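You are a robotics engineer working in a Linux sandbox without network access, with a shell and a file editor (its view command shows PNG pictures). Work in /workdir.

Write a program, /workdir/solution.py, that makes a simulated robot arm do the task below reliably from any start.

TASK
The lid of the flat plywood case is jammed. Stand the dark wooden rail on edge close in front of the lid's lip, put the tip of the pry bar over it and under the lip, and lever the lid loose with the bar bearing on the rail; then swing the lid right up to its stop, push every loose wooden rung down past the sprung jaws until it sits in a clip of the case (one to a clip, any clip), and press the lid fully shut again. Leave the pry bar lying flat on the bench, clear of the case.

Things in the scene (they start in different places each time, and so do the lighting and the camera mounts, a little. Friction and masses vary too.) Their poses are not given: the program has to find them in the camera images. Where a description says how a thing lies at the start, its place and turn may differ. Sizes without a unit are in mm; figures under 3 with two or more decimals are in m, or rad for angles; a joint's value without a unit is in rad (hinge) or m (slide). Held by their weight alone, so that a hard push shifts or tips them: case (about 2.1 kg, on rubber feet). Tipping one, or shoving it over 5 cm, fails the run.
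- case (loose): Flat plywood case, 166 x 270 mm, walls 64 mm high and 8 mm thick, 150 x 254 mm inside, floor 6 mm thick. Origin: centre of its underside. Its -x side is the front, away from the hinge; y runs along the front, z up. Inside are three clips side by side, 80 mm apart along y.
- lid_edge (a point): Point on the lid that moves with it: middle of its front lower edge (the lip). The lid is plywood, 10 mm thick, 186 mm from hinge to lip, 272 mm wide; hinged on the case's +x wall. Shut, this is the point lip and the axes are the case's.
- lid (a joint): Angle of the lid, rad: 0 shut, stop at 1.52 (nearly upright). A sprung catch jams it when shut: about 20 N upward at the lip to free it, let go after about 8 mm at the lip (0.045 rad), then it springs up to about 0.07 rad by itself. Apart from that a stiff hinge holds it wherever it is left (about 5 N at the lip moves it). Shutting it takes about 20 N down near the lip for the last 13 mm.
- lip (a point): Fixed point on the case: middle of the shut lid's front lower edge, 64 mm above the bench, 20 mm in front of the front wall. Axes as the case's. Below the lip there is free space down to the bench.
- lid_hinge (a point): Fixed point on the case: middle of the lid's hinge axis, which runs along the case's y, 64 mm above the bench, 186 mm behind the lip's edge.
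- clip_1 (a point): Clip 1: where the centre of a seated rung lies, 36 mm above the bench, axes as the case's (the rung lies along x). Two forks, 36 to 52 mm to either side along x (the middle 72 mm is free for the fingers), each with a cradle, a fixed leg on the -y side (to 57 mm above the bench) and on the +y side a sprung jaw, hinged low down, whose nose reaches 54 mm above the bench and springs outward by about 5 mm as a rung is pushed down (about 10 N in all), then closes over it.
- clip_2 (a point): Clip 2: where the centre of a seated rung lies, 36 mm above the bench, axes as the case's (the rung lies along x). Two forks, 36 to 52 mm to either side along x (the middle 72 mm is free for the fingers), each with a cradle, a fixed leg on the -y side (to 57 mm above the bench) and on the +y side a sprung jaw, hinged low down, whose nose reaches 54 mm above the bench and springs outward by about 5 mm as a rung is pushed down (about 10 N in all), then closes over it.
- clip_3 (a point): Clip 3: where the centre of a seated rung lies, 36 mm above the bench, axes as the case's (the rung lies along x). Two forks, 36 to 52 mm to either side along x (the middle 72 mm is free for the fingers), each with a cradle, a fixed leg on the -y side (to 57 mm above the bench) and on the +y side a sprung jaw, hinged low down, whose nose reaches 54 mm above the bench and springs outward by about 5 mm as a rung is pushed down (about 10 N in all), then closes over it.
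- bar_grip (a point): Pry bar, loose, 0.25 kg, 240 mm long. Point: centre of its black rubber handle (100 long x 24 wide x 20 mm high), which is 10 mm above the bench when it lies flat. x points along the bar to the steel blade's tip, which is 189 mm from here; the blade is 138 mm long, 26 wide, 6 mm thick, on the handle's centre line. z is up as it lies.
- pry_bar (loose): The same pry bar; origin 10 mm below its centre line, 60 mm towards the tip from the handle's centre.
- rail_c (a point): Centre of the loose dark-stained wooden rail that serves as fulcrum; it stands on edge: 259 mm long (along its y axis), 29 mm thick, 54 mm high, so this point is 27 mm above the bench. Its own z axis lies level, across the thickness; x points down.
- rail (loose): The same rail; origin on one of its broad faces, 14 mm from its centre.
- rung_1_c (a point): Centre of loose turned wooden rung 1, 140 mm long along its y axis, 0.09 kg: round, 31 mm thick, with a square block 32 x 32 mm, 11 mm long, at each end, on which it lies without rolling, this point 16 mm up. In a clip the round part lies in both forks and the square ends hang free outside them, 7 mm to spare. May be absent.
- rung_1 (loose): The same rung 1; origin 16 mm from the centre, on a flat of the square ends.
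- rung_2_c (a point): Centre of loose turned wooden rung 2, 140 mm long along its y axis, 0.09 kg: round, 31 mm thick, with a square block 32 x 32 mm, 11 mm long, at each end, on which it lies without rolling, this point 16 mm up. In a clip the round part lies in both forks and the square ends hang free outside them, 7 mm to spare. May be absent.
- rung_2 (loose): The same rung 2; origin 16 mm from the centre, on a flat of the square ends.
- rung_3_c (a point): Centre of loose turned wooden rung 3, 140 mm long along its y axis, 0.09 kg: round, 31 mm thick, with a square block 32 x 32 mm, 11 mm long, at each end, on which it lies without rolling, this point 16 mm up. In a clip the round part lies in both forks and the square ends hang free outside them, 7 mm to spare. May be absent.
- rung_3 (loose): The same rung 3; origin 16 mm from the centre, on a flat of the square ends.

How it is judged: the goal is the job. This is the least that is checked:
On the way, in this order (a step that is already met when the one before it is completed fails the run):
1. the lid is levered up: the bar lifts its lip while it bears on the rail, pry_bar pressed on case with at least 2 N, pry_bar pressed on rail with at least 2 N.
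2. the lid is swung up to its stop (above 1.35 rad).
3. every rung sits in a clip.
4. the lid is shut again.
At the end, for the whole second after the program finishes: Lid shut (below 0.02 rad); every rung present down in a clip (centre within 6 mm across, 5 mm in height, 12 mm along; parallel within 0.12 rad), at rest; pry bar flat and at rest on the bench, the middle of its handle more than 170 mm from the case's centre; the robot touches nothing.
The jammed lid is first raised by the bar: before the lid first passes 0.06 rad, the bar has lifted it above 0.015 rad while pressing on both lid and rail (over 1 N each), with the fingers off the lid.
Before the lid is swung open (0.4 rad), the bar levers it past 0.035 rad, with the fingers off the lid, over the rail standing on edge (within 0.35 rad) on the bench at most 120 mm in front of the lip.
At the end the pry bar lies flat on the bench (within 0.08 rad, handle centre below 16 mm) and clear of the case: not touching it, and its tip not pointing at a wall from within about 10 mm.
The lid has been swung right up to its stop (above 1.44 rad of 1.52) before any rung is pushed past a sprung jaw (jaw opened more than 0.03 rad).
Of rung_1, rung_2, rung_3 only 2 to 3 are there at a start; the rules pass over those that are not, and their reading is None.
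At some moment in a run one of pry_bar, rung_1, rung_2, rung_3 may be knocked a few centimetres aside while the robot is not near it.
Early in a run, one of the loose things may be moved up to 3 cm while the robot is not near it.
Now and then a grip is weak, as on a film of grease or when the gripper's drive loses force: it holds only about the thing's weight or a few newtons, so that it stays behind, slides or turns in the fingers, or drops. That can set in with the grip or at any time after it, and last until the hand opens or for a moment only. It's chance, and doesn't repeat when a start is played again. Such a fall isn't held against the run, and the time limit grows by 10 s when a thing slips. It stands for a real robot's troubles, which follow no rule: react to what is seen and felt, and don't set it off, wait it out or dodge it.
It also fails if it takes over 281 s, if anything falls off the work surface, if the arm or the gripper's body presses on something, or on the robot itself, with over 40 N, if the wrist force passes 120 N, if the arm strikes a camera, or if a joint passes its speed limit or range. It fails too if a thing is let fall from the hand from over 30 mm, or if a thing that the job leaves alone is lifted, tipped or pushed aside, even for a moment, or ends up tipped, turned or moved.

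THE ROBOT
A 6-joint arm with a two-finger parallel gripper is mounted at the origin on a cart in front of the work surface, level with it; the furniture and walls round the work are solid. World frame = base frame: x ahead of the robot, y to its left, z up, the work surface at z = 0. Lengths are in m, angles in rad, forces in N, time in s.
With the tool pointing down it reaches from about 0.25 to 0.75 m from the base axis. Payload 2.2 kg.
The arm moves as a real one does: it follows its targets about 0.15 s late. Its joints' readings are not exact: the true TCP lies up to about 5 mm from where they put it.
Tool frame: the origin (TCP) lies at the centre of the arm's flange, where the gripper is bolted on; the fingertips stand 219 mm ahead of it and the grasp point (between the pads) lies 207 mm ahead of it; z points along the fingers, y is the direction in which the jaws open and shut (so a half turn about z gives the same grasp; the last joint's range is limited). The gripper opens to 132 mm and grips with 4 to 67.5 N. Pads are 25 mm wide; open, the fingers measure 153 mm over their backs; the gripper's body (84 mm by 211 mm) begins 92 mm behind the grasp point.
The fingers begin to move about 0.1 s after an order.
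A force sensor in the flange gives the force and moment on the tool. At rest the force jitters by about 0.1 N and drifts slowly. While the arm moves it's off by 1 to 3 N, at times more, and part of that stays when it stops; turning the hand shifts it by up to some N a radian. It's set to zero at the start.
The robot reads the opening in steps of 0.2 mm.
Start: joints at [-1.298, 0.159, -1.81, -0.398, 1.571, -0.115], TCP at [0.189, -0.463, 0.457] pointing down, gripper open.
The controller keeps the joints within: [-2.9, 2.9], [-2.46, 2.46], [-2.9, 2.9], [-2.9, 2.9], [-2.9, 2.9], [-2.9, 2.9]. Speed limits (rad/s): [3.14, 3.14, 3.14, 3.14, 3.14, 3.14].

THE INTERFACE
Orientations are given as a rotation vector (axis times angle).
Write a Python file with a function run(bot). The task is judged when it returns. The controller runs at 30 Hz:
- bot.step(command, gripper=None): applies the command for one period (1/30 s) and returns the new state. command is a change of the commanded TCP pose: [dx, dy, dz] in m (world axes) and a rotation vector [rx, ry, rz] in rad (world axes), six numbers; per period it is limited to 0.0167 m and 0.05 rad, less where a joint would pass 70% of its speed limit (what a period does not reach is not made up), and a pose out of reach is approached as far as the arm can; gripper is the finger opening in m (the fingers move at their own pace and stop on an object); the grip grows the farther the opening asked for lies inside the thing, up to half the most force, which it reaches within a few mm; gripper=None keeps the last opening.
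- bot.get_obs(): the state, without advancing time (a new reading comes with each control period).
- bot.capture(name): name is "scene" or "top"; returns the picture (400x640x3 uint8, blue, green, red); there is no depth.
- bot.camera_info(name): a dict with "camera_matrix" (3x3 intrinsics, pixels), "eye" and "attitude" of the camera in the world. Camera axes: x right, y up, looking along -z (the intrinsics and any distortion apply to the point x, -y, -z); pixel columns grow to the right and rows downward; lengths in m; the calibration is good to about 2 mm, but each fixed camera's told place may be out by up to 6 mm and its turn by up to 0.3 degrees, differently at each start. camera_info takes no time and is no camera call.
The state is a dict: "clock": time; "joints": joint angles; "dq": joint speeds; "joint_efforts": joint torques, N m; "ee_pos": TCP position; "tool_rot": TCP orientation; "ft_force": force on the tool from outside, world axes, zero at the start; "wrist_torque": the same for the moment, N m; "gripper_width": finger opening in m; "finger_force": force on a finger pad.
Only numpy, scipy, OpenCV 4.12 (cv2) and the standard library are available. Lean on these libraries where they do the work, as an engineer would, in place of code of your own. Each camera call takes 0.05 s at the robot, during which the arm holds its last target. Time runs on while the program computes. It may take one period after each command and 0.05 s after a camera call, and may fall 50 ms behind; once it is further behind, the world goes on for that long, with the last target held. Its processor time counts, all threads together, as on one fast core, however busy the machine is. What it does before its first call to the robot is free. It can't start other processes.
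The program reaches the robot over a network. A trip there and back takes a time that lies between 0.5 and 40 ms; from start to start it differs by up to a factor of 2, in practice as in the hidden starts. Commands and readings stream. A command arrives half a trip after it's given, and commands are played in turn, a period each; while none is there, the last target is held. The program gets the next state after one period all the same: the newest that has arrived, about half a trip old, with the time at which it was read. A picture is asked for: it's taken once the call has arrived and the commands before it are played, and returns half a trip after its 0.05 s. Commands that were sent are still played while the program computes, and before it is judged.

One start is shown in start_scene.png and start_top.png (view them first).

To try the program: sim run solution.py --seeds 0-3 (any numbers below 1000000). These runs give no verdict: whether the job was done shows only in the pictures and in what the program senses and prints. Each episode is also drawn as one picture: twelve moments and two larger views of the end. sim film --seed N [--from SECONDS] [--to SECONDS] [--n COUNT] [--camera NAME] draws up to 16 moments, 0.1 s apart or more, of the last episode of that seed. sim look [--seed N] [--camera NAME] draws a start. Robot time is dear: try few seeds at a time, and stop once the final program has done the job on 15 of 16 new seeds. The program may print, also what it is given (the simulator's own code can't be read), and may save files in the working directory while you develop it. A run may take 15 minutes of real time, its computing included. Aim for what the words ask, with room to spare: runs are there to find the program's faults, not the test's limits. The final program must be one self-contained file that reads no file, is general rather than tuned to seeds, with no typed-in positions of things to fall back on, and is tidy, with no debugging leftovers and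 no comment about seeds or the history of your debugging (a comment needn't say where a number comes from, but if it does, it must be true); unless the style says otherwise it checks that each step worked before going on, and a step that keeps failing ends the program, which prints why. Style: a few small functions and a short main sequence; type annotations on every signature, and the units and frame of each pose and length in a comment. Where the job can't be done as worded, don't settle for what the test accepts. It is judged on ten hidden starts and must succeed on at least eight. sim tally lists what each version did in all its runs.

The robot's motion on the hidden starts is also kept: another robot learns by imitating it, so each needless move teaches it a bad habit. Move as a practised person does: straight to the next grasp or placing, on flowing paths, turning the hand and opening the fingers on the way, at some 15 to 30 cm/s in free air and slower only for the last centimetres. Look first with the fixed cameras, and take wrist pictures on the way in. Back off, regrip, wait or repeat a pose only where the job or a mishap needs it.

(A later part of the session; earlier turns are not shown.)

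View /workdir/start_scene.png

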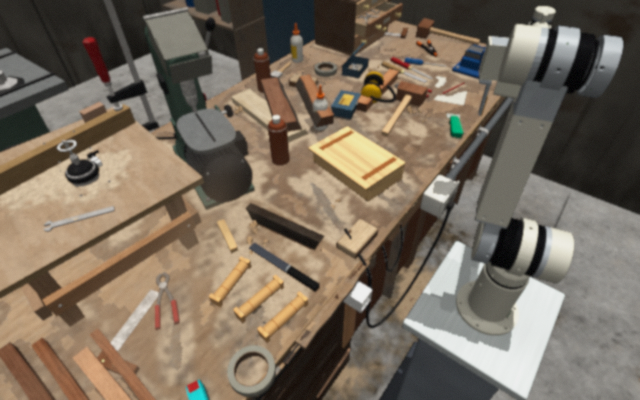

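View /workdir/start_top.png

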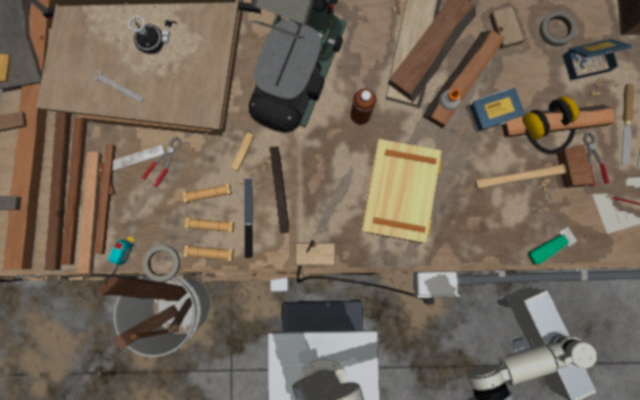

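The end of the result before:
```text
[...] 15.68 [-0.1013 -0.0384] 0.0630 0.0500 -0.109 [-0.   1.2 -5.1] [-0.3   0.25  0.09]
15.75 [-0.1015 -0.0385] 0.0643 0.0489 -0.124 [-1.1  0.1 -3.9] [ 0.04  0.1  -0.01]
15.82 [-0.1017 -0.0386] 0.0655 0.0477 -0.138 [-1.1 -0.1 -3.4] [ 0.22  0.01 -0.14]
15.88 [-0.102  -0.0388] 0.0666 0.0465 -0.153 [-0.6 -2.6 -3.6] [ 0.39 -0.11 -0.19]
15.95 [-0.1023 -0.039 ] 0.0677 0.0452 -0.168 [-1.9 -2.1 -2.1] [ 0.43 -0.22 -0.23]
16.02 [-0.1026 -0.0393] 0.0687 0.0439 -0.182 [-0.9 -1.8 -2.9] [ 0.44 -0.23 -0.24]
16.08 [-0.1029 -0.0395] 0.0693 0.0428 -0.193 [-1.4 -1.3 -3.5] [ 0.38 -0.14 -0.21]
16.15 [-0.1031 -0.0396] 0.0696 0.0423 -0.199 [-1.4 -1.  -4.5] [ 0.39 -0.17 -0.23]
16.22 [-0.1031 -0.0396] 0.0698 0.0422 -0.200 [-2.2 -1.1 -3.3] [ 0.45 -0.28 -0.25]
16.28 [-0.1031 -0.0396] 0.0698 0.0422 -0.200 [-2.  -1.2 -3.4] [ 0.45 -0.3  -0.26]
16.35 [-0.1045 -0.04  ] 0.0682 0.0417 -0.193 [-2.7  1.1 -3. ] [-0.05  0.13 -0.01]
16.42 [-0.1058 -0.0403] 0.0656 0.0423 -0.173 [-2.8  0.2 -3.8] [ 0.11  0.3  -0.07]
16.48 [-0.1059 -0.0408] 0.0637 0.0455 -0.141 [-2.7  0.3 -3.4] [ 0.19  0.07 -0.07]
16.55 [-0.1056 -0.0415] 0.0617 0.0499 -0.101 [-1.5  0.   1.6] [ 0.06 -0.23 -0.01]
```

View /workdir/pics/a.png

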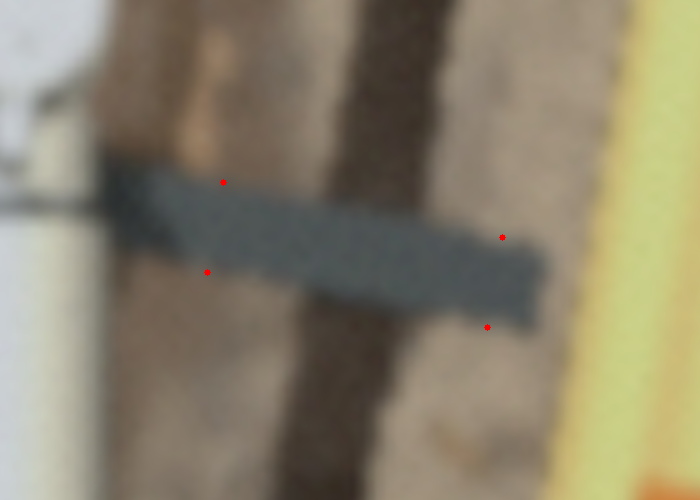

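```bash
cd /workdir; python3 - <<'E'
from an import *
d,b,V,A=setup(4); o=[]
for k in (0,5,12):
    m=S.search([V[k]],'grey',S.BAR.size,.015,.004)[0]; f=S.fit(V[k],S.BAR,S.shifted(m,-.0695)); print(S.shifted(m,-.0695),f.spot,f.sides,f.ends)
    o.append(np.vstack([show(V[k],S.BAR,f,50,5),show(V[k],S.BAR,f,50,5,d['im'][k]['im'])]))
cv2.imwrite('pics/a.png',np.hstack(o))
E
```

View /workdir/pics/a.png

```text
[0.46   0.1443 0.0873] [0.4616 0.1481 0.0536] 0.9887640449438202 0.8571428571428571
[0.4485 0.166  0.    ] [0.4382 0.1632 0.0549] 0.9333333333333333 0.42857142857142855
[0.4543 0.1638 0.0873] [0.4541 0.1656 0.0554] 0.9666666666666667 0.7142857142857143
```

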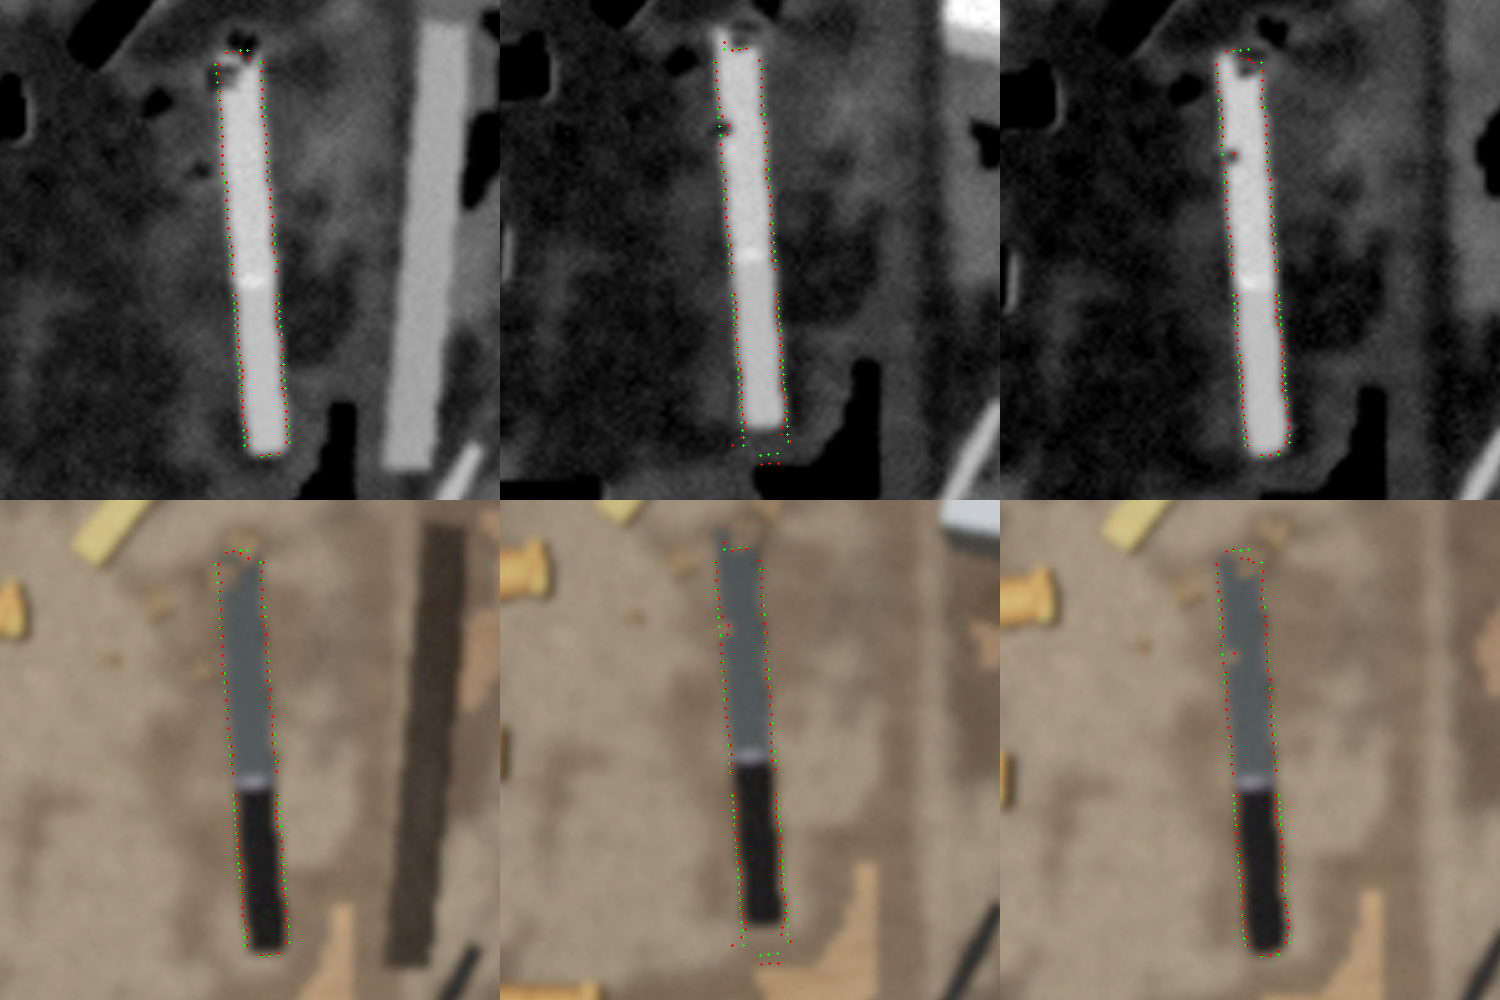

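```bash
cd /workdir; python3 t3.py | awk '{print}' > t3.txt; cat > t9.py <<'E'
from util import *
import solution as S,re
cv2.setNumThreads(1)
GT=[np.array(re.findall(r'\[(.*?)\]',l)[0].split(),float) for l in open('t3.txt')]
VV=[]
for s in range(48):
    d=load(s); v=S.View(d['top'][0],d['top_info'],np.zeros(3)); c=S.find_case(v); u=S.View(d['scene'][0],d['scene_info'],np.zeros(3))
    sh=np.r_[c[:2]-S.fit(u,S.lid_shape(0),c,7).spot[:2],0]; u=S.View(d['scene'][0],d['scene_info'],sh)
    VV.append((v,u,c,S.find_rail(v),S.find_bar(v)))
def mk(soft,cross,wmin,flat):
    def f(plan,l,w):
        gx,gy=cv2.Sobel(plan,cv2.CV_32F,1,0),cv2.Sobel(plan,cv2.CV_32F,0,1); dx,dy=round(l/2),round(w/2)
        e=np.abs(cv2.blur(gx/np.sqrt(gx*gx+cross*gy*gy+soft),(1,2*dy-3))); s=np.abs(cv2.blur(gy/np.sqrt(cross*gx*gx+gy*gy+soft),(2*dx-3,1)))
        sd=np.array([S.slid(e,dx,0),S.slid(e,-dx,0),S.slid(s,0,dy),S.slid(s,0,-dy)])
        g=np.sqrt(gx*gx+gy*gy)
        return (1-wmin)*sd.mean(0)+wmin*sd.min(0)-flat*cv2.blur(np.minimum(g,.2),(2*dx-7,2*dy-7))
    return f
for par in [(.02,2,0,0),(.02,2,0,2),(.02,2,0,4),(.06,2,0,2),(.06,2,0,4),(.06,2,.3,3),(.2,2,0,2)]:
    M=[]
    for s,(v,u,c,r,b) in enumerate(VV):
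        f=mk(*par); sp=S.search([v,u],'light',S.OFFCUT_SIZE,.018,.003,f,np.array([.53,(c[1]+b[1])/2]),np.array([.19,.12]))
        sc=[sum(f(w.plan('light',p,.018,np.array([.09,.09]),.003)[0],38,22)[30,30] for w in (v,u)) for p in sp]
        ok=[np.linalg.norm(p[:2]-GT[s][:2])<.03 for p in sp]
        M.append(max([x for x,o in zip(sc,ok) if o]+[0])-max([x for x,o in zip(sc,ok) if not o]+[0]))
    M=np.array(M); i=np.argsort(M)[:6]; print(par,i,M[i].round(2),np.median(M).round(2))
E
python3 t9.py
```

```text
(0.02, 2, 0, 0) [45 44 20 10 26 28] [-0.08  0.01  0.05  0.05  0.1   0.11] 0.35
(0.02, 2, 0, 2) [20 28 25  9 45 26] [0.02 0.06 0.17 0.22 0.23 0.25] 0.48
(0.02, 2, 0, 4) [28 20 25 26  9 45] [-0.04 -0.02  0.13  0.29  0.29  0.31] 0.52
(0.06, 2, 0, 2) [28 20 45 25  9 26] [0.07 0.12 0.2  0.22 0.27 0.29] 0.52
(0.06, 2, 0, 4) [28 20 25 26 45  9] [-0.02  0.08  0.14  0.32  0.33  0.34] 0.56
(0.06, 2, 0.3, 3) [20 28 25 45 26 27] [-0.05  0.06  0.06  0.23  0.29  0.3 ] 0.57
(0.2, 2, 0, 2) [28 45 20 25  9 26] [0.08 0.17 0.22 0.28 0.33 0.33] 0.51
```

```bash
cd /workdir; python3 - <<'E'
t=open('solution.py').read()
i=t.index('def border_score'); j=t.index('def search(')
t=t[:i]+'''def border_score(plan: Array, length: float, width: float) -> Array:
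    """How well a rectangle (cells) about each cell is bounded by straight edges, light or dark, and plain inside."""
    gx, gy = cv2.Sobel(plan, cv2.CV_32F, 1, 0), cv2.Sobel(plan, cv2.CV_32F, 0, 1)
    dx, dy = round(length / 2), round(width / 2)
    end = np.abs(cv2.blur(gx / np.sqrt(gx * gx + 2 * gy * gy + 0.12), (1, 2 * dy - 3)))
    side = np.abs(cv2.blur(gy / np.sqrt(2 * gx * gx + gy * gy + 0.12), (2 * dx - 3, 1)))
    mottle = cv2.blur(np.minimum(np.hypot(gx, gy), 0.2), (2 * dx - 7, 2 * dy - 7))
    return 0.5 + (slid(end, dx, 0) + slid(end, -dx, 0) + slid(side, 0, dy) + slid(side, 0, -dy)) / 4 - 2 * mottle


'''+t[j:]
i=t.index('def find_case'); j=t.index('def lid_angle')
t=t[:i]+'''def find_case(top: View) -> Array | None:
    """Spot of the shut case, whose lip faces the middle of the bench."""
    shape = lid_shape(0.0)
    for middle in search([top], shape.cue, shape.size, shape.height, 0.008)[:2]:
        middle[2] = nearest_turn(middle[2], np.copysign(np.pi / 2, middle[1] - WORK_CENTRE[1]))
        seen = fit(top, shape, shifted(middle, -shape.middle))
        if min(seen.sides, seen.ends) > 0.45:
            return seen.spot
    return None


def is_steel(top: View, spot: Array, z: float) -> bool:
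    """Whether a good part of the long thing at a spot, at height z (m), has the colour of steel."""
    return bool(np.percentile(top.plan("steel", spot, z, np.array([0.1, 0.004]), 0.004)[0], 70) > -0.09)


def find_bar(top: View) -> Array | None:
    """Spot of the pry bar; its black handle tells which way it points and where it lies lengthwise."""
    handle = np.r_[np.ones(10) / 20, -np.ones(96) / 96, np.ones(10) / 20]  # light, dark, light, in mm cells
    for middle in search([top], BAR.cue, BAR.size, BAR.height, 0.004)[:4]:
        axis = shifted(fit(top, BAR, shifted(middle, -BAR.middle)).spot, BAR.middle)
        light = top.plan("light", axis, 2 * BAR_Z, np.array([0.16, 0.004]), 0.001)[0].mean(0)
        match = np.convolve(light, handle, "valid")
        along = (match.argmax() - (len(match) - 1) / 2) / 1000
        spot = shifted(axis, along, 0.0, np.pi * (along > 0))
        seen = fit(top, BAR, spot, 1.5)
        if seen.sides > 0.5 and abs(abs(along) - BAR.middle) < 0.025 and is_steel(top, axis, BAR_Z):
            return shifted(seen.spot, to_thing(spot, seen.spot)[0])
    return None


def find_rail(top: View) -> Array | None:
    """Spot of the rail, if it stands on edge."""
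    for middle in search([top], RAIL.cue, RAIL.size, RAIL.height, 0.004)[:4]:
        seen = fit(top, RAIL, middle)
        if seen.sides > 0.5 and seen.ends > 0.25 and not is_steel(top, seen.spot, RAIL_HIGH):
            return seen.spot
    return None


def find_sticks(top: View, case: Array) -> list[Sighting]:
    """The pale sticks of about a rung's size outside the case, each fitted as a rung."""
    middles = search([top], RUNG.cue, RUNG.size, RUNG.height, 0.004)
    seen = [fit(top, RUNG, middle) for middle in middles if np.any(np.abs(to_thing(middle, case)) > [HINGE_X, LID_HALF])]
    return [one for one in seen if np.median(one.strengths) > 0.09]


def find_arrival(before: View, after: View, centre: Array, half: Array) -> Array | None:
    """Spot of a rung that has come to lie within `half` (m) of `centre` between two pictures, on whatever ground."""
    change = sum(np.minimum(np.abs(after.cues[cue] - before.cues[cue]) / scale, 1.0)
                 for cue, scale in (("yellow", 0.1), ("red", 0.05), ("light", 0.3)))
    after.cues["change"] = cv2.GaussianBlur(change, (0, 0), 1.0)
    for spot in search([after], "change", RUNG.size, RIM_Z, 0.004, centre=centre, half=half)[:1]:
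        plan, _ = after.plan("change", spot, RIM_Z, np.array([0.05, 0.008]), 0.004)
        if plan.mean() > 1.0:
            return spot
    return None


'''+t[j:]
t=t.replace('''"wood": cv2.sqrt(np.maximum(green - blue, 0)),
                     "light"''','''"red": cv2.log(red / green) / 2.2,
                     "wood": cv2.sqrt(np.maximum(green - blue, 0)), "light"''')
t=t.replace('''class Hopeless(Exception):''','''class Slipped(Mishap):
    """The thing in hand has gone."""


class Hopeless(Exception):''')
t=t.replace("FAST, BRISK, SLOW, FEEL = 0.28, 0.16, 0.07, 0.02","FAST, BRISK, SLOW, FEEL = 0.28, 0.16, 0.07, 0.015")
t=t[:t.index('@dataclass(eq=False)')]+'''@dataclass(eq=False)
class Thing:
    """A loose thing and what is known of it."""
    name: str
    shape: Shape
    spot: Array
    mark: Sighting | None  # its edges in the scene camera, for a quick glance; None once the robot has moved it
    home: Array | None = None  # the free spot from which it was first taken
    let_go: Array | None = None  # the pose in which it was set down, until the camera has been calibrated by it
    before: View | None = None  # the top camera's picture when it was taken

    def footprint(self) -> tuple[Array, tuple[float, float]]:
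        """Centre spot and size (m) of its outline."""
        return shifted(self.spot, self.shape.middle), self.shape.size


class Bench:
    """What the cameras have shown of the work."""

    def __init__(self, bot: Any) -> None:
        self.bot = bot
        self.scene_shift = np.zeros(3)  # m, world: makes the scene camera agree with the top one at the case
        top, side = self.view("top"), (bot.capture("scene"), bot.camera_info("scene"))
        case = find_case(top)
        if case is None:
            raise Hopeless("the case is not in sight")
        self.case, self.lid = case, 0.0  # its spot and the lid's angle
        self.scene_shift[:2] = case[:2] - fit(View(*side, np.zeros(3)), lid_shape(0.0), case, 7.0).spot[:2]
        scene = View(*side, self.scene_shift)
        self.rail = self.noted("rail", RAIL, find_rail(top), scene)
        self.bar = self.noted("pry bar", BAR, find_bar(top), scene)
        sticks = [(seen, self.noted("rung", RUNG, seen.spot, scene)) for seen in find_sticks(top, case)]
        self.rungs = [stick for seen, stick in sticks
                      if min(seen.sides, stick.mark.sides) > 0.7 and min(seen.ends, stick.mark.ends) > 0.45]
        if len(self.rungs) not in (2, 3):
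            raise Hopeless(f"{len(self.rungs)} rungs are in sight, not two or three")
        self.strays = [stick.spot for _, stick in sticks if stick not in self.rungs]  # spots of other sticks
        self.offcut = search([top, scene], "light", OFFCUT_SIZE, OFFCUT_HIGH, 0.003, border_score,
                             np.array([WORK_CENTRE[0], (case[1] + self.bar.spot[1]) / 2]), np.array([0.19, 0.12]))[0]
        self.calibration = Calibration()
        for seen, aside in ((case, case), (self.rungs[0].spot, self.rungs[0].mark.spot)):
            for yaw in (0.0, np.pi / 2):  # until the robot knows better, the truth lies midway between the cameras
                self.calibration.learn(seen, (seen[:2] + aside[:2] - self.scene_shift[:2]) / 2, yaw, 0.005)

    def view(self, name: str) -> View:
        """A fresh picture from a camera."""
        return View(self.bot.capture(name), self.bot.camera_info(name), self.scene_shift * (name == "scene"))

    @staticmethod
    def noted(name: str, shape: Shape, spot: Array | None, scene: View) -> Thing:
        """A thing found from above, with its edges in the scene camera."""
        if spot is None:
            raise Hopeless(f"the {name} is not in sight")
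        return Thing(name, shape, spot, fit(scene, shape, spot, 3.0))

    def still_there(self, thing: Thing) -> bool:
        """Whether a glance shows the thing's edges where they were; the hand may hide some of them."""
        mark = thing.mark
        if mark is None:
            return False
        kept = self.view("scene").edges(thing.shape.cue, mark.pixels, mark.normals)[:, 0] > 0.45 * mark.strengths
        return bool(kept[~mark.on_end].mean() > 0.35 and kept[mark.on_end].mean() > 0.25)

    def find_again(self, thing: Thing) -> bool:
        """Look for a thing from above and note its new spot; False if it is not in sight."""
        top = self.view("top")
        if thing.shape is RUNG:
            others = self.strays + [other.spot for other in self.rungs if other is not thing]
            spots = [seen.spot for seen in find_sticks(top, self.case) if seen.sides > 0.7 and seen.ends > 0.45
                     and all(np.linalg.norm(seen.spot[:2] - other[:2]) > 0.012 for other in others)]
            spot = min(spots, key=lambda one: np.linalg.norm(one[:2] - thing.spot[:2]), default=None)
        else:
            spot = find_rail(top) if thing.shape is RAIL else find_bar(top)
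        if spot is not None:
            thing.spot, thing.mark = spot, fit(self.view("scene"), thing.shape, spot, 3.0)
        return spot is not None

    def follow_case(self, top: View) -> None:
        """Note the case's new spot if it has moved."""
        is_open = self.lid > LID_STOP / 2
        seen = fit(top, open_case_shape(self.lid) if is_open else lid_shape(self.lid), self.case, 6.0)
        spot = seen.spot if min(seen.sides, seen.ends) > 0.55 else None if is_open else find_case(top)
        if spot is not None and np.linalg.norm((spot - self.case) * [1, 1, 0.15]) > 0.003:
            self.case = spot

    def follow_rail(self, top: View) -> bool:
        """Note the rail's spot, near where it is thought to stand; False if it is not seen standing there."""
        seen = fit(top, RAIL, self.rail.spot)
        if seen.sides > 0.4 and seen.ends > 0.15:
            self.rail.spot = seen.spot
            self.calibrate_by(self.rail, 0.0)
            return True
        return False

    def calibrate_by(self, thing: Thing, hold: float) -> None:
        """Learn from a thing just seen, which the fingers centred sideways, `hold` (m) along it, as they set it down."""
        if thing.let_go is not None:
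            self.calibration.learn(shifted(thing.spot, hold), thing.let_go, thing.spot[2] + np.pi / 2)
            thing.let_go = None

    def look_at_lid(self) -> None:
        """Measure the angle of the nearly shut lid."""
        top, scene = self.view("top"), self.view("scene")
        self.follow_case(top)
        self.lid = lid_angle([top, scene], self.case, lid_shape, np.arange(-0.015, 0.16, 0.015))

    def obstacles(self) -> list[tuple[Array, tuple[float, float]]]:
        """Footprints of the low things on the bench that the bar has to keep off."""
        return ([(self.offcut, OFFCUT_SIZE)] + [(spot, RUNG.size) for spot in self.strays]
                + [rung.footprint() for rung in self.rungs])

    def pose(self, spot: Array, point: Any, heading: float = 0.0, pitch: float = 0.0) -> Array:
        """The pose at a point (m) of a thing's frame, with a heading in that frame."""
        seen = to_world(point, spot)
        return np.r_[seen + np.r_[self.calibration.offset(seen), self.calibration.bench_z], spot[2] + heading, pitch, 0.0]

    def seen_at(self, pose: Array) -> Array:
        """The spot at which the top camera would see a thing lying under a pose."""
        return np.r_[pose[:2] - self.calibration.offset(pose), pose[3]]


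# ---------------------------------------------------------------- the arm

class Arm:
    """Smooth motion of the grasp point, watched by the force sensor."""

    def __init__(self, bot: Any) -> None:
        self.bot = bot
        self.state = bot.get_obs()
        self.pose = np.zeros(6)  # the commanded pose
        self.pose = self.reading()
        self.fingers: float | None = None  # the commanded opening, m
        self.held: float | None = None  # width of the thing in the fingers, m
        self.source = self.pose  # the pose in which that thing can be laid down again
        self.forces = [np.array(self.state["ft_force"])] * 45  # the latest forces on the tool, world axes

    def reading(self) -> Array:
        """The pose that the joints report."""
        tool = Rotation.from_rotvec(self.state["tool_rot"])
        roll, pitch, heading = tool.as_euler("xyz")
        return np.r_[self.state["ee_pos"] + tool.apply([0, 0, GRASP_DEPTH]),
                     nearest_turn(heading, self.pose[3], 2 * np.pi), pitch, nearest_turn(roll, 0.0)]

    def force(self) -> Array:
        """The force on the tool, world axes, with the sensor's wandering offset still in it."""
        return np.mean(self.forces[-2:], 0)

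    def steady_force(self, periods: int = 12) -> Array:
        """The usual force over the last periods, without the very latest."""
        return np.median(self.forces[-periods:-3], 0)

    def jolt(self, periods: int = 12) -> Array:
        """The force that has set in just now, world axes."""
        return self.forces[-1] - self.steady_force(periods)

    def step(self, pose: Array) -> None:
        """Command a pose for one period."""
        change = np.r_[flange(pose) - flange(self.pose), (attitude(pose) * attitude(self.pose).inv()).as_rotvec()]
        self.state = self.bot.step(change, gripper=self.fingers)
        self.pose = np.array(pose)
        self.forces = self.forces[1:] + [np.array(self.state["ft_force"])]
        if self.held is not None and self.state["gripper_width"] < self.held - 0.006:
            self.held = None
            raise Slipped("the thing slipped out of the fingers")

    def plan(self, legs: list[Leg], blend: float = 0.4) -> Array:
        """One pose per period along straight legs, whose corners and ends are rounded over `blend` seconds."""
        poses, times = [self.pose], [0.0]
        for pose, speed in legs:
            way = pose - poses[-1]
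            times.append(times[-1] + max(np.linalg.norm(way[:3]) / speed, np.linalg.norm(way[3:]) / 1.3,
                                         np.linalg.norm(flange(pose) - flange(poses[-1])) / 0.34, 1e-4))
            poses.append(pose)
        window = np.hanning(round(blend / DT) + 2)[1:-1]
        ticks = np.arange(2 - len(window), times[-1] / DT + len(window)) * DT
        return np.array([np.convolve(np.interp(ticks, times, column), window / window.sum(), "valid")
                         for column in np.array(poses).T]).T

    def follow(self, path: Array, until: Callable[[], bool] = lambda: False, bump: float = 15.0) -> bool:
        """Follow a path; True if `until` cut it short. A sudden force beyond `bump` is a mishap."""
        for pose in path:
            self.step(pose)
            if until():
                self.halt()
                return True
            if min(np.linalg.norm(self.jolt(periods)) for periods in (12, 45)) > bump:
                self.halt()
                raise Mishap("the hand bumped into something")
        return False

    def move(self, legs: list[Leg], until: Callable[[], bool] = lambda: False, bump: float = 15.0) -> bool:
        """Plan and follow legs."""
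        return self.follow(self.plan(legs), until, bump)

    def touches(self, below: float, force: float) -> Callable[[], bool]:
        """A test for meeting something underneath, once the grasp point is below a height (m)."""
        return lambda: self.pose[2] < below and self.jolt()[2] > force

    def halt(self) -> None:
        """Take back the way that the arm has yet to go, so that it presses no harder."""
        goal, start = np.r_[self.reading()[:3], self.pose[3:]], self.pose
        for pose in np.linspace(start, goal, int(np.linalg.norm(goal - start) / 0.01) + 2)[1:]:
            self.step(pose)

    def pause(self, seconds: float) -> None:
        """Hold the pose while the arm or the fingers catch up."""
        for _ in range(round(seconds / DT)):
            self.step(self.pose)

    def close_on(self, width: float) -> None:
        """Start to close the fingers on a thing of this width (m)."""
        self.fingers = width - 0.010
        self.step(self.pose)

    def confirm_grip(self, width: float) -> None:
        """Wait until the fingers hold a thing of this width (m) firmly."""
        for _ in range(18):
            if abs(self.state["gripper_width"] - width) < 0.004 and self.state["finger_force"] > 10:
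                self.held, self.source = width, at_height(self.pose, self.reading()[2])
                return
            self.step(self.pose)
        self.release(width + 0.018)
        raise Mishap("the fingers got no firm hold")

    def release(self, opening: float) -> None:
        """Open the fingers to an opening (m) and wait until they have let go."""
        self.held, self.fingers = None, opening
        for _ in range(15):
            self.step(self.pose)
            if self.state["gripper_width"] > opening - 0.008:
                return


def flange(pose: Array) -> Array:
    """Where the flange is (m, world) in a pose."""
    return backed(pose, [0, 0, GRASP_DEPTH])[:3]


def inboard(pose: Array, length: float = 0.0) -> Array:
    """The pose, drawn in so that the gripper and a thing sticking out `length` (m) ahead stay off the furniture."""
    c, s = np.cos(pose[3]), np.sin(pose[3])
    extent = max(BODY_HALF[0] * abs(c) + BODY_HALF[1] * abs(s), length * c)
    limit = FURNITURE_X - extent if pose[1] > FURNITURE_Y else np.inf
    return np.r_[min(pose[0], limit), pose[1:]]


def across(start: Array, goal: Array, length: float = 0.0) -> list[Leg]:
    """Legs from one pose to another, straight unless the furniture is in the way."""
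    return [(inboard(pose, length), FAST) for pose in np.linspace(start, goal, 7)[1:-1]] + [(goal, FAST)]


def way_up(pose: Array) -> list[Leg]:
    """Legs from a pose up to cruising height, first along the fingers and clear of the furniture."""
    if pose[2] >= CRUISE:
        return [(backed(pose, [0, 0, 0.015]), BRISK)]
    up = at_height(backed(pose, [0, 0, CRUISE - pose[2]]), CRUISE)
    return [(backed(pose, [0, 0, min(0.035, CRUISE - pose[2])]), BRISK), (inboard(up), BRISK)]


def way_down(pose: Array) -> list[Leg]:
    """Legs from cruising height down to a pose, the way up backwards; the first leg's pose is where they begin."""
    (near, _), (hover, _) = way_up(pose)
    return [(hover, FAST), (near, BRISK), (pose, SLOW)]


def way_to(arm: Arm, legs: list[Leg], length: float = 0.0) -> list[Leg]:
    """Legs up from the present pose and across to the first of some further legs, then those."""
    up = way_up(arm.pose)
    return up + across(up[-1][0], legs[0][0], length) + legs[1:]


def travel(arm: Arm, legs: list[Leg], opening: float, blend: float = 0.4) -> Array:
    """Rise from the present pose and start the fingers towards an opening (m); returns the rest of the path."""
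    path = arm.plan(way_to(arm, legs), blend)
    risen = int(np.argmax(np.linalg.norm(path[:, :3] - way_up(arm.pose)[-1][0][:3], axis=1) < 0.03))
    arm.follow(path[:risen])
    arm.fingers = opening
    return path[risen:]


def locate(arm: Arm, bench: Bench, thing: Thing) -> bool:
    """Make sure of a thing's spot, moving the arm out of the picture only if it has to; False if it is not found."""
    if bench.still_there(thing) or bench.find_again(thing):
        return True
    y = thing.spot[1] + (0.28 if thing.spot[1] < 0.13 else -0.28)
    arm.move(way_to(arm, [(np.r_[0.47, y, 0.13, arm.pose[3], 0, 0], FAST)]))
    arm.pause(0.2)
    return bench.find_again(thing)


def reach(arm: Arm, bench: Bench, thing: Thing, way_in: list[Leg], opening: float, until: Callable[[], bool]) -> bool:
    """Come down on a thing with the fingers at an opening (m), after a last glance where the way turns downward."""
    path = travel(arm, way_in, opening)
    corner = int(np.linalg.norm(path[:, :3] - way_in[0][0][:3], axis=1).argmin())
    arm.follow(path[:corner])
    if thing.mark is not None and not bench.still_there(thing):
        raise Mishap(f"the {thing.name} has moved")
    return arm.follow(path[corner:], until)


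def set_down(arm: Arm, pose: Array, way_out: list[Leg], length: float = 0.0) -> None:
    """Leave by `way_out`, lower the held thing, which sticks out `length` (m), until it rests at a pose, and let go."""
    hover, near, _ = way_down(pose)
    legs = way_out + across(way_out[-1][0], hover[0], length) + [near, (backed(pose, [0, 0, 0.004]), SLOW)]
    arm.move(legs + [(backed(pose, [0, 0, -0.002]), FEEL)], arm.touches(pose[2] + 0.035, 8.0))
    arm.release(arm.held + 0.024)


# ---------------------------------------------------------------- the rail

def rail_place(bench: Bench) -> Array:
    """The spot for the rail: before the middle of the lip, slid along it as far as the offcut requires."""
    def spot_at(slide: float) -> Array:
        return shifted(bench.case, LIP_X - RAIL_GAP - RAIL_THICK / 2, slide, np.pi / 2)

    def cost(slide: float) -> float:
        spot = spot_at(slide)
        room = gap(spot, RAIL.size, bench.offcut, OFFCUT_SIZE)
        near, far = sorted(shifted(spot, end)[0] for end in (-RAIL.size[0] / 2, RAIL.size[0] / 2))
        return (abs(slide) + 2 * max(0.025 - room, 0) + (room < 0.004)
                + 2 * max(BENCH_X[0] - near, 0) + 10 * max(far - BENCH_X[1], 0))

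    slide = min(np.arange(-0.1, 0.1001, 0.005), key=cost)
    if cost(slide) >= 1:
        raise Hopeless("a stray block lies where the rail would have to stand")
    return spot_at(slide)


def rail_face(bench: Bench, y: float) -> float:
    """Case-frame x (m) of the rail's face towards the case, at a case-frame y (m)."""
    x0, y0 = to_thing(bench.rail.spot, bench.case)
    return x0 + (y - y0) / np.tan(bench.rail.spot[2] - bench.case[2]) + RAIL_THICK / 2


def rail_ready(bench: Bench) -> bool:
    """Whether the rail stands where it can serve as the fulcrum."""
    skew = nearest_turn(bench.rail.spot[2] - bench.case[2] - np.pi / 2, 0.0)
    slide = to_thing(bench.rail.spot, bench.case)[1]
    return abs(skew) < 0.1 and abs(slide) < 0.115 and abs(LIP_X - rail_face(bench, slide) - RAIL_GAP) < 0.014


def stand_rail(arm: Arm, bench: Bench) -> None:
    """Carry the rail, on edge and just high enough to pass over the offcut, to its place before the lip."""
    rail = bench.rail
    rail.spot[2] = nearest_turn(rail.spot[2], bench.case[2] + np.pi / 2)
    grasp = bench.pose(rail.spot, [0, 0, 0.033])
    reach(arm, bench, rail, [(at_height(grasp, 0.12), FAST)] + way_down(grasp)[1:], 0.062, lambda: False)
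    arm.close_on(RAIL_THICK)
    bench.follow_case(bench.view("top"))
    arm.confirm_grip(RAIL_THICK)
    base = arm.source[2]
    place, carry = bench.pose(rail_place(bench), [0, 0, 0]), base + OFFCUT_HIGH + 0.013
    arm.move([(at_height(grasp, carry), BRISK), (at_height(place, carry), 0.2), (at_height(place, base + 0.004), SLOW),
              (at_height(place, base - 0.005), FEEL)], arm.touches(base + 0.02, 5.0))
    arm.release(0.058)
    rail.spot, rail.mark, rail.let_go = bench.seen_at(arm.reading()), None, arm.reading()


# ---------------------------------------------------------------- the pry bar

def take_bar(arm: Arm, bench: Bench) -> None:
    """Start to grip the bar's handle just above the bench, whose height the fingertips feel."""
    bar = bench.bar
    bar.spot[2] = nearest_turn(bar.spot[2], 0.0, 2 * np.pi)
    low = bench.pose(bar.spot, [BAR_HOLD, 0, FINGERTIP])
    way_in = way_down(at_height(low, low[2] + 0.007)) + [(at_height(low, low[2] - 0.009), FEEL)]
    felt = reach(arm, bench, bar, way_in, 0.052, arm.touches(low[2] + 0.015, 4.0))
    if not felt or abs(arm.pose[2] - FINGERTIP) > 0.008:
        raise Mishap("the fingers did not reach the bench beside the bar")
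    bench.calibration.bench_z = arm.pose[2] - FINGERTIP
    bar.home = bar.spot if bar.home is None else bar.home
    arm.step(at_height(low, arm.pose[2] + 0.0025))
    arm.close_on(HANDLE_WIDE)


def lay_bar(arm: Arm, bench: Bench) -> None:
    """Draw the held bar back from the lip and lay it where it first lay."""
    bar, length = bench.bar, BAR_TIP - BAR_HOLD
    tip = to_thing(shifted(bench.seen_at(arm.pose), length), bench.case)
    draw = np.clip(tip[0] - LIP_X + 0.025, 0, 0.05) * (arm.pose[2] < RIM_Z + 0.02)
    back = backed(np.r_[arm.pose[:4], 0, 0], [draw, 0, 0.002])
    home = at_height(bench.pose(bar.home, [BAR_HOLD, 0, 0]), arm.source[2])
    set_down(arm, home, [(back, 0.12), (at_height(back, max(back[2], CRUISE)), BRISK)], length)
    bar.spot, bar.mark, bar.let_go = shifted(bench.seen_at(arm.reading()), -BAR_HOLD), None, arm.reading()


def stow_bar(arm: Arm, bench: Bench) -> None:
    """See to it that the bar lies on the bare bench, away from the case."""
    if not locate(arm, bench, bench.bar):
        raise Mishap("the pry bar is not in sight")
    room = min(gap(*bench.bar.footprint(), *other) for other in bench.obstacles() + [bench.rail.footprint()])
    if np.linalg.norm(bench.bar.spot[:2] - bench.bar.home[:2]) > 0.02 and (
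            room < 0.005 or to_thing(bench.bar.spot, bench.case)[0] > LIP_X - 0.12):
        take_bar(arm, bench)
        arm.confirm_grip(HANDLE_WIDE)
        lay_bar(arm, bench)


def pry_place(bench: Bench) -> float:
    """Case-frame y (m) at which to lever: near the middle, on the rail, with room for the hand and the handle."""
    slide, obstacles = to_thing(bench.rail.spot, bench.case)[1], bench.obstacles()

    def cost(y: float) -> float:
        hand = bench.pose(bench.case, [LIP_X - 0.185, y, 0])
        room = min(gap(shifted(bench.case, LIP_X - 0.17, y), (0.12, 0.03), *other) for other in obstacles)
        return abs(y) + 3 * max(0.015 - room, 0) + 4 * (hand[0] - inboard(hand)[0]) + 10 * max(abs(y - slide) - 0.085, 0)

    return min(np.arange(-0.09, 0.0901, 0.01), key=cost)


@dataclass
class Lever:
    """The held bar over the rail, at a y (m) of the case's frame."""
    bench: Bench
    y: float
    under: float  # tool z of the blade's underside, m from the grasp point
    length: float = BAR_TIP - BAR_HOLD  # from the grasp point to the tip, m

    def edge(self, pitch: float) -> float:
        """Case-frame x (m) of the rail's edge on which the blade rests at a pitch."""
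        return rail_face(self.bench, self.y) - RAIL_THICK * (pitch < 0)

    def pose(self, tip: float, pitch: float, lift: float) -> Array:
        """The pose with the blade `lift` (m) over the rail and, were it level, its tip at case-frame x = `tip` (m)."""
        edge = self.edge(pitch)
        rest = self.bench.pose(self.bench.case, [edge, self.y, RAIL_HIGH + lift], pitch=pitch)
        return backed(rest, [self.length - (tip - edge), 0, self.under])


def sight_blade(arm: Arm, bench: Bench, lever: Lever) -> None:
    """Measure how far the held blade sticks out; where it shows sideways calibrates the camera."""
    top, hand, length = bench.view("top"), arm.reading(), lever.length
    corners = box((length - 0.085, length), 0.013, (lever.under - BLADE_THICK, lever.under))
    blade = attitude(np.r_[0, 0, 0, 0, hand[4:]]).apply(corners) + [0, 0, hand[2] - bench.calibration.bench_z]
    expected = bench.seen_at(hand)
    seen = fit(top, Shape("steel", (blade,), BAR.size, 0.0, RIM_Z, length - 0.075), expected, 6.0)
    if seen.sides < 0.5 or seen.ends < 0.3 or abs(seen.spot[2] - expected[2]) > 0.1:
        raise Mishap("the blade is not where the hand should hold it")
    bench.calibration.learn(shifted(seen.spot, length - 0.035), shifted(hand[[0, 1, 3]], length - 0.035), hand[3] + np.pi / 2)
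    lever.length += to_thing(shifted(seen.spot, length), shifted(expected, length))[0]
    bench.follow_case(top)
    if not rail_ready(bench):
        raise Mishap("the case has moved away from the rail")


def insert_bar(arm: Arm, bench: Bench) -> Lever:
    """Bring the held bar, tip dipped, over the rail and slide the tip under the lip."""
    lever = Lever(bench, pry_place(bench), arm.source[2] - bench.calibration.bench_z - BAR_Z + BLADE_THICK / 2)
    ready = lever.pose((lever.edge(BAR_DIP) + LIP_X) / 2, BAR_DIP, 0.006)
    arm.move(way_to(arm, [(at_height(ready, CRUISE + 0.012), FAST), (ready, 0.1)], lever.length))
    arm.pause(0.15)
    sight_blade(arm, bench, lever)
    if arm.move([(lever.pose(LIP_X - 0.010, BAR_DIP, 0.002), SLOW), (lever.pose(LIP_X + BAR_BITE, BAR_DIP, 0.002), 0.045)],
                lambda: -arm.jolt() @ turn(bench.case[2])[:, 0] > 5):
        raise Mishap("the blade did not get under the lip")
    return lever


def bear_down(arm: Arm, lever: Lever) -> None:
    """Press the blade onto the rail and roll it over the rail's edge until the lip is well past the catch."""
    tip = LIP_X + BAR_BITE
    slack = RIM_Z - RAIL_HIGH - BLADE_THICK
    lowest = lever.pose(tip, -(slack + LIP_LIFT) / (tip - lever.edge(-1.0)), 0.0)[2]
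    free, lift, pitch, rate = arm.steady_force()[2], 0.002, BAR_DIP, 0.0
    while arm.pose[2] > lowest:
        bearing = arm.force()[2] - free
        if bearing > 45:
            raise Mishap("the lid does not yield to the bar")
        lift = float(np.clip(lift + np.clip(0.0015 * (bearing - 6), -0.012, 0.012) * DT, -0.007, max(lift, -0.001)))
        on_rail = bearing > 2.5 or lift < -0.006  # the tip may rise to the lip only once the blade bears on the rail
        rate += 0.25 * (0.24 * (on_rail or pitch > 0.02) - rate)
        pitch -= rate * DT
        arm.step(lever.pose(tip, pitch, lift))
    arm.pause(0.15)
    arm.move([(lever.pose(tip - 0.002, -0.001, 0.007), 0.1)])


def loosen_lid(arm: Arm, bench: Bench) -> None:
    """Stand the rail, lever the lid loose over it and lay the bar down again."""
    if bench.bar.home is not None:  # an earlier try went wrong with the bar
        stow_bar(arm, bench)
        bench.look_at_lid()
        if bench.lid > LID_FREE:
            return
    if bench.rail.mark is None or not rail_ready(bench):
        if not locate(arm, bench, bench.rail):
            raise Mishap("the rail is not seen standing on edge")
        if not rail_ready(bench):
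            stand_rail(arm, bench)
    if not locate(arm, bench, bench.bar):
        raise Mishap("the pry bar is not in sight")
    take_bar(arm, bench)
    top = bench.view("top")
    bench.follow_case(top)
    arm.confirm_grip(HANDLE_WIDE)
    if not bench.follow_rail(top) or not rail_ready(bench):
        arm.release(0.052)
        bench.rail.mark = None
        raise Mishap("the rail does not stand before the lip")
    bench.bar.mark = None
    try:
        bear_down(arm, insert_bar(arm, bench))
    finally:
        if arm.held is not None:
            lay_bar(arm, bench)
    bench.look_at_lid()
    if bench.lid < LID_FREE:
        raise Mishap("the lid is still jammed")


# ---------------------------------------------------------------- the lid

def lid_place(bench: Bench) -> float:
    """Case-frame y (m) at which the fingers work the lid: the middle, or as much nearer as the furniture requires."""
    hand = bench.pose(bench.case, [LIP_X - 0.12, 0, 0])
    return -min(hand[0] - inboard(np.r_[hand[0], 0.0, hand[2:]])[0], 0.06)


def sweep(start: float, stop: float, pose_at: Callable[[float], Array]) -> list[Leg]:
    """Legs that go with the lid from one angle to another, gently at both ends."""
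    angles = np.linspace(start, stop, 24)
    ease = np.minimum(np.abs(angles - start), np.abs(angles - stop))
    return [(pose_at(angle), speed) for angle, speed in zip(angles, np.interp(ease, [0, 0.25], [0.05, 0.19]))]


def open_lid(arm: Arm, bench: Bench) -> None:
    """Hook the shut fingers under the lip and swing the lid up to its stop."""
    y, radius, start = lid_place(bench), LID_LENGTH - 0.013, bench.lid

    def hook(angle: float, along: float = radius, above: float = 0.0) -> Array:
        """The pose with the fingertips' upper edge at a point of the lid's frame (m)."""
        x, z = lid_point(angle, along, above)
        pitch = np.interp(angle, [0.7, LID_STOP], [-0.85, -0.4])
        return backed(bench.pose(bench.case, [x, y, z], pitch=pitch), [PAD_HALF, 0, FINGERTIP])

    way_in = [(hook(start, LID_LENGTH + 0.035, 0.025), FAST), (hook(start, LID_LENGTH + 0.018, -0.014), 0.1),
              (hook(start, radius, -0.019), SLOW)]
    if start > LID_STOP / 2:
        way_in = [(hook(start, radius, -0.06), FAST)]
    arm.follow(travel(arm, way_in + sweep(start, LID_STOP + 0.005, hook), 0.0, 0.3), bump=20.0)
    arm.pause(0.1)
    top = bench.view("top")
    bench.lid = lid_angle([top], bench.case, open_case_shape, np.arange(1.3, 1.6, 0.02))
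    seen = fit(top, BAR, bench.bar.spot, 3.0)
    if seen.sides > 0.8 and abs(seen.spot[2] - bench.bar.spot[2]) < 0.03:
        bench.bar.spot = seen.spot
        bench.calibrate_by(bench.bar, BAR_HOLD)
    if not 0.0 < np.mean(np.abs(fit(top, open_case_shape(bench.lid), bench.case, 2.0).ends)) or bench.lid < LID_UP:
        raise Mishap("the lid is not at its stop")


def shut_lid(arm: Arm, bench: Bench) -> None:
    """Reach over the open lid, draw it down with the shut fingers and press it home near the lip."""
    y, radius, start = min(lid_place(bench), -0.02), LID_LENGTH - 0.021, bench.lid
    heading = nearest_turn(0.0, arm.pose[3] - bench.case[2])

    def press(angle: float, along: float = radius, above: float = LID_THICK) -> Array:
        """The pose with the fingertips' front edge at a point of the lid's frame (m)."""
        x, z = lid_point(angle, along, above)
        return backed(bench.pose(bench.case, [x, y, z], heading), [-PAD_HALF * np.cos(heading), 0, FINGERTIP])

    way_in = [(press(0.2), FAST), (press(0.1), SLOW)]
    if start > LID_STOP / 2:
        over = press(start, LID_LENGTH + 0.025, LID_THICK + 0.014)
        way_in = [(np.r_[backed(over, [0.05 * np.cos(heading), 0, 0])[:3], over[3:]], FAST), (over, FAST),
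                  (press(start, radius, LID_THICK + 0.010), BRISK)] + sweep(start, 0.1, press)
    arm.follow(travel(arm, way_in, 0.0, 0.3), bump=25.0)
    bench.lid = 0.0
    free = arm.force()[2]
    arm.move([(press(0.02), 0.03), (press(-0.06), 0.012)], lambda: arm.force()[2] - free > 30, bump=70.0)
    height = arm.pose[2] - press(0.0)[2]
    arm.move([(at_height(arm.pose, 0.16), BRISK)], bump=70.0)
    bench.look_at_lid()
    print("shut", height, bench.lid)
    if bench.lid > LID_FREE or height > 0.006:
        raise Mishap("the lid is not shut")


# ---------------------------------------------------------------- the rungs

def rung_grasp(bench: Bench, spot: Array) -> tuple[Array, float]:
    """The pose to grip a rung at a spot, leaning towards the robot under the furniture, and its centre's tool z (m)."""
    heading = nearest_turn(spot[2], bench.case[2])
    if np.arctan2(spot[1], spot[0]) - heading > 2.8:  # the last joint's range
        heading += np.pi
    centre = bench.pose(spot, [0, 0, RUNG_Z], heading - spot[2])
    lean = min((centre[0] - inboard(centre)[0]) / GRASP_DEPTH, 0.33)
    centre[5] = -lean * np.sign(np.sin(heading))
    room = RUNG_Z - 0.003 - (RUNG_OPENING / 2 + FINGER) * np.sin(lean)  # for the fingertips, below the centre
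    depth = max(FINGERTIP - room / np.cos(lean), 0.001)
    return backed(centre, [0, 0, depth]), depth


def clip_pose(arm: Arm, bench: Bench, y: float) -> Array:
    """The pose at a rung's centre in a clip; the hand leans outward if the wrist's motor would meet the open lid."""
    pose = bench.pose(bench.case, [0, y, CLIP_Z], nearest_turn(0.0, arm.pose[3] - bench.case[2]))
    base_turn = np.arctan2(pose[1], pose[0]) - np.arcsin(ARM_OFFSET / np.hypot(pose[0], pose[1]))
    motor = to_thing(shifted(np.r_[pose[:2], base_turn], *WRIST_MOTOR), bench.case)
    if motor[0] > HINGE_X - 0.04 and abs(motor[1]) < LID_HALF + 0.025:
        pose[5] = 0.13 * np.sign(np.sin(pose[3]))
    return pose


def push_home(arm: Arm, seat: Array) -> bool:
    """Push the held rung down into its clip, off any wall that it meets; True if it stops hard at the pose `seat`."""
    along, side = turn(seat[3])[:, 0], turn(seat[3])[:, 1]
    free, free_moment = arm.steady_force(), np.array(arm.state["wrist_torque"])
    goal, dodges = np.array(arm.pose), 0
    while goal[2] > seat[2] - 0.007:
        height, force = arm.reading()[2] - seat[2], arm.force() - free
        if height > 0.038 and force[2] > 6 and dodges < 3:  # an end has met a wall: the moment tells which
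            moment = arm.state["wrist_torque"] - free_moment - np.cross([0, 0, -GRASP_DEPTH], arm.forces[-1] - free)
            arm.halt()
            goal = arm.pose + np.r_[0.004 * np.sign(moment @ side) * along[:2], 0.004, 0, 0, 0]
            arm.move([(at_height(arm.pose, goal[2]), SLOW), (goal, SLOW)], bump=40.0)
            dodges += 1
            print("dodge", height, moment @ side)
        elif force[2] > (17 if height < 0.004 else 32):
            arm.halt()
            print("push", height, force)
            if height > 0.03:
                raise Mishap("the rung does not go into its clip")
            return height < 0.004
        else:
            squeeze = force @ side
            goal[:3] += side * 0.003 * (squeeze - np.clip(squeeze, -7, 7)) * DT
            goal[2] -= (0.045 if goal[2] > seat[2] + 0.003 else FEEL) * DT
            arm.step(goal)
    return False


def feel_top(arm: Arm, bench: Bench, centre: Array, force: float) -> float:
    """Press the shut fingers down over a pose until they meet a force; returns the fingertips' height (m) over the bench."""
    tips = bench.calibration.bench_z + FINGERTIP
    arm.follow(travel(arm, [(at_height(centre, tips + 0.115), FAST)], 0.0))
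    arm.pause(0.3)
    free = arm.force()[2]
    arm.move([(at_height(centre, tips + 0.027), 0.025)], lambda: arm.force()[2] - free > force, bump=70.0)
    height = arm.pose[2] - tips
    arm.move([(at_height(centre, arm.pose[2] + 0.006), SLOW)], bump=70.0)
    return height


def rescue_rung(arm: Arm, bench: Bench, rung: Thing) -> None:
    """Pick up a rung that has fallen into the case or onto something, and lay it where it first lay."""
    home, _ = rung_grasp(bench, rung.home)
    arm.move(way_to(arm, way_down(home)[:1]))
    arm.pause(0.2)
    spot = find_arrival(rung.before, bench.view("top"), shifted(bench.case, -0.1)[:2], np.array([0.17, 0.2]))
    if spot is None:
        raise Mishap("a rung is not in sight")
    grasp, _ = rung_grasp(bench, spot)
    top = feel_top(arm, bench, grasp, 5.0)
    arm.release(RUNG_OPENING - 0.004)
    arm.move([(at_height(grasp, bench.calibration.bench_z + max(top - 0.012, RUNG_Z)), 0.03)], arm.touches(np.inf, 6.0))
    arm.close_on(RUNG_THICK)
    arm.confirm_grip(RUNG_THICK)
    arm.source = home
    up = at_height(arm.pose, CRUISE + 0.03)
    set_down(arm, home, [(at_height(up, arm.pose[2] + 0.035), 0.05), (up, BRISK)])
    rung.spot = rung.home


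def take_rung(arm: Arm, bench: Bench, rung: Thing) -> Array:
    """Grip a rung in the middle; returns where its centre is (m, tool axes, from the grasp point)."""
    grasp, depth = rung_grasp(bench, rung.spot)
    if not reach(arm, bench, rung, way_down(grasp), RUNG_OPENING, arm.touches(grasp[2] + 0.018, 6.0)):
        arm.pause(0.1)
    arm.close_on(RUNG_THICK)
    top = bench.view("top")
    bench.follow_case(top)
    bench.lid = lid_angle([top], bench.case, open_case_shape, np.arange(1.3, 1.6, 0.02))
    if rung.home is None:
        rung.home, rung.before = rung.spot, top
    arm.confirm_grip(RUNG_THICK)
    if bench.lid < LID_UP:
        arm.release(RUNG_OPENING)
        raise Mishap("the lid is not at its stop")
    short = attitude(grasp).inv().apply(grasp[:3] - arm.reading()[:3])
    return np.array([short[0], 0, depth + short[2]])


def seat_rung(arm: Arm, bench: Bench, rung: Thing, y: float) -> None:
    """Carry a rung to the clip at case-frame y (m) and push it in."""
    if bench.lid < LID_UP:
        open_lid(arm, bench)
    if not locate(arm, bench, rung):
        if rung.home is not None:
            rescue_rung(arm, bench, rung)
        if not locate(arm, bench, rung):
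            raise Mishap("a rung is not in sight")
    seat = backed(clip := clip_pose(arm, bench, y), take_rung(arm, bench, rung))
    try:
        arm.move(way_to(arm, [(at_height(seat, seat[2] + 0.068), FAST), (at_height(seat, seat[2] + 0.052), 0.05)]))
    finally:
        rung.spot = rung.spot if arm.held is not None or bench.still_there(rung) else bench.seen_at(arm.pose)
    try:
        seated = push_home(arm, seat)
    except Slipped:
        seated = False
    arm.release(RUNG_OPENING - 0.004)
    if not seated and abs(feel_top(arm, bench, clip, 25.0) - CLIP_Z - RUNG_THICK / 2) > 0.004:
        rung.spot = bench.seen_at(clip)
        raise Mishap("the rung is not down in its clip")
    bench.rungs.remove(rung)


# ---------------------------------------------------------------- the job

def attempt(name: str, step: Callable[..., None], arm: Arm, *arguments: Any) -> None:
    """Do a step, laying down what is in hand and trying again after a mishap."""
    for _ in range(TRIES):
        try:
            if arm.held is not None:
                set_down(arm, arm.source, way_up(arm.pose))
            return step(arm, *arguments)
        except Mishap as mishap:
            print(f"{name}: {mishap}")
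    raise Hopeless(f"{name} failed {TRIES} times")


def run(bot: Any) -> None:
    """Do the job, or print why it cannot be done."""
    cv2.setNumThreads(1)
    try:
        arm, bench = Arm(bot), Bench(bot)
        attempt("loosening the lid", loosen_lid, arm, bench)
        attempt("opening the lid", open_lid, arm, bench)
        for rung, y in zip(sorted(bench.rungs, key=lambda one: -one.spot[0]), CLIP_Y[-len(bench.rungs):]):
            attempt("seating a rung", seat_rung, arm, bench, rung, y)
        attempt("shutting the lid", shut_lid, arm, bench)
        attempt("leaving the bar", stow_bar, arm, bench)
    except Hopeless as reason:
        print(f"stopped: {reason}")
'''
t=t.replace("LID_STOP = 1.52\n","LID_FREE, LID_UP, LID_STOP = 0.04, 1.47, 1.52  # past the catch, as good as up, at its stop\nLIP_LIFT = 0.016  # how far the bar raises the lip\n")
t=t.replace("RUNG_THICK, RUNG_Z = 0.031, 0.016\n","BAR_DIP, BAR_BITE = 0.10, 0.012  # its pitch (rad) on the way in, and how far the tip goes under the lip\nRUNG_THICK, RUNG_Z, RUNG_OPENING = 0.031, 0.016, 0.05\n")
t=t.replace("\n# World, m. Left","\n# The arm's plane lies this far left of the base axis (m); the wrist's motor ends this far ahead and left of the tool (m).\nARM_OFFSET, WRIST_MOTOR = 0.057, (-0.168, -0.115)\n\n# World, m. Left")
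open('solution.py','w').write(t)
E
python3 t8.py | cut -c1-150
```

```text
Traceback (most recent call last):
  File "/workdir/t8.py", line 12, in <module>
    print(s,'%.2f'%t,len(b.rungs),b.offcut,'slide %.3f room %.3f pry %.3f lid %.3f'%(S.to_thing(p,b.case)[1],S.gap(p,S.RAIL.size,b.offcut,S.OFFCUT_SIZE),S.pry_place(b),S.lid_place(b)),all(st),S.rail_ready(b),np.array([S.rung_grasp(b,r,.05)[0][5] for r in b.rungs]))
                                                                                                                                                                                                                          ~~~~~~~~~~~~^^^^^^^^^
TypeError: rung_grasp() takes 2 positional arguments but 3 were given
```

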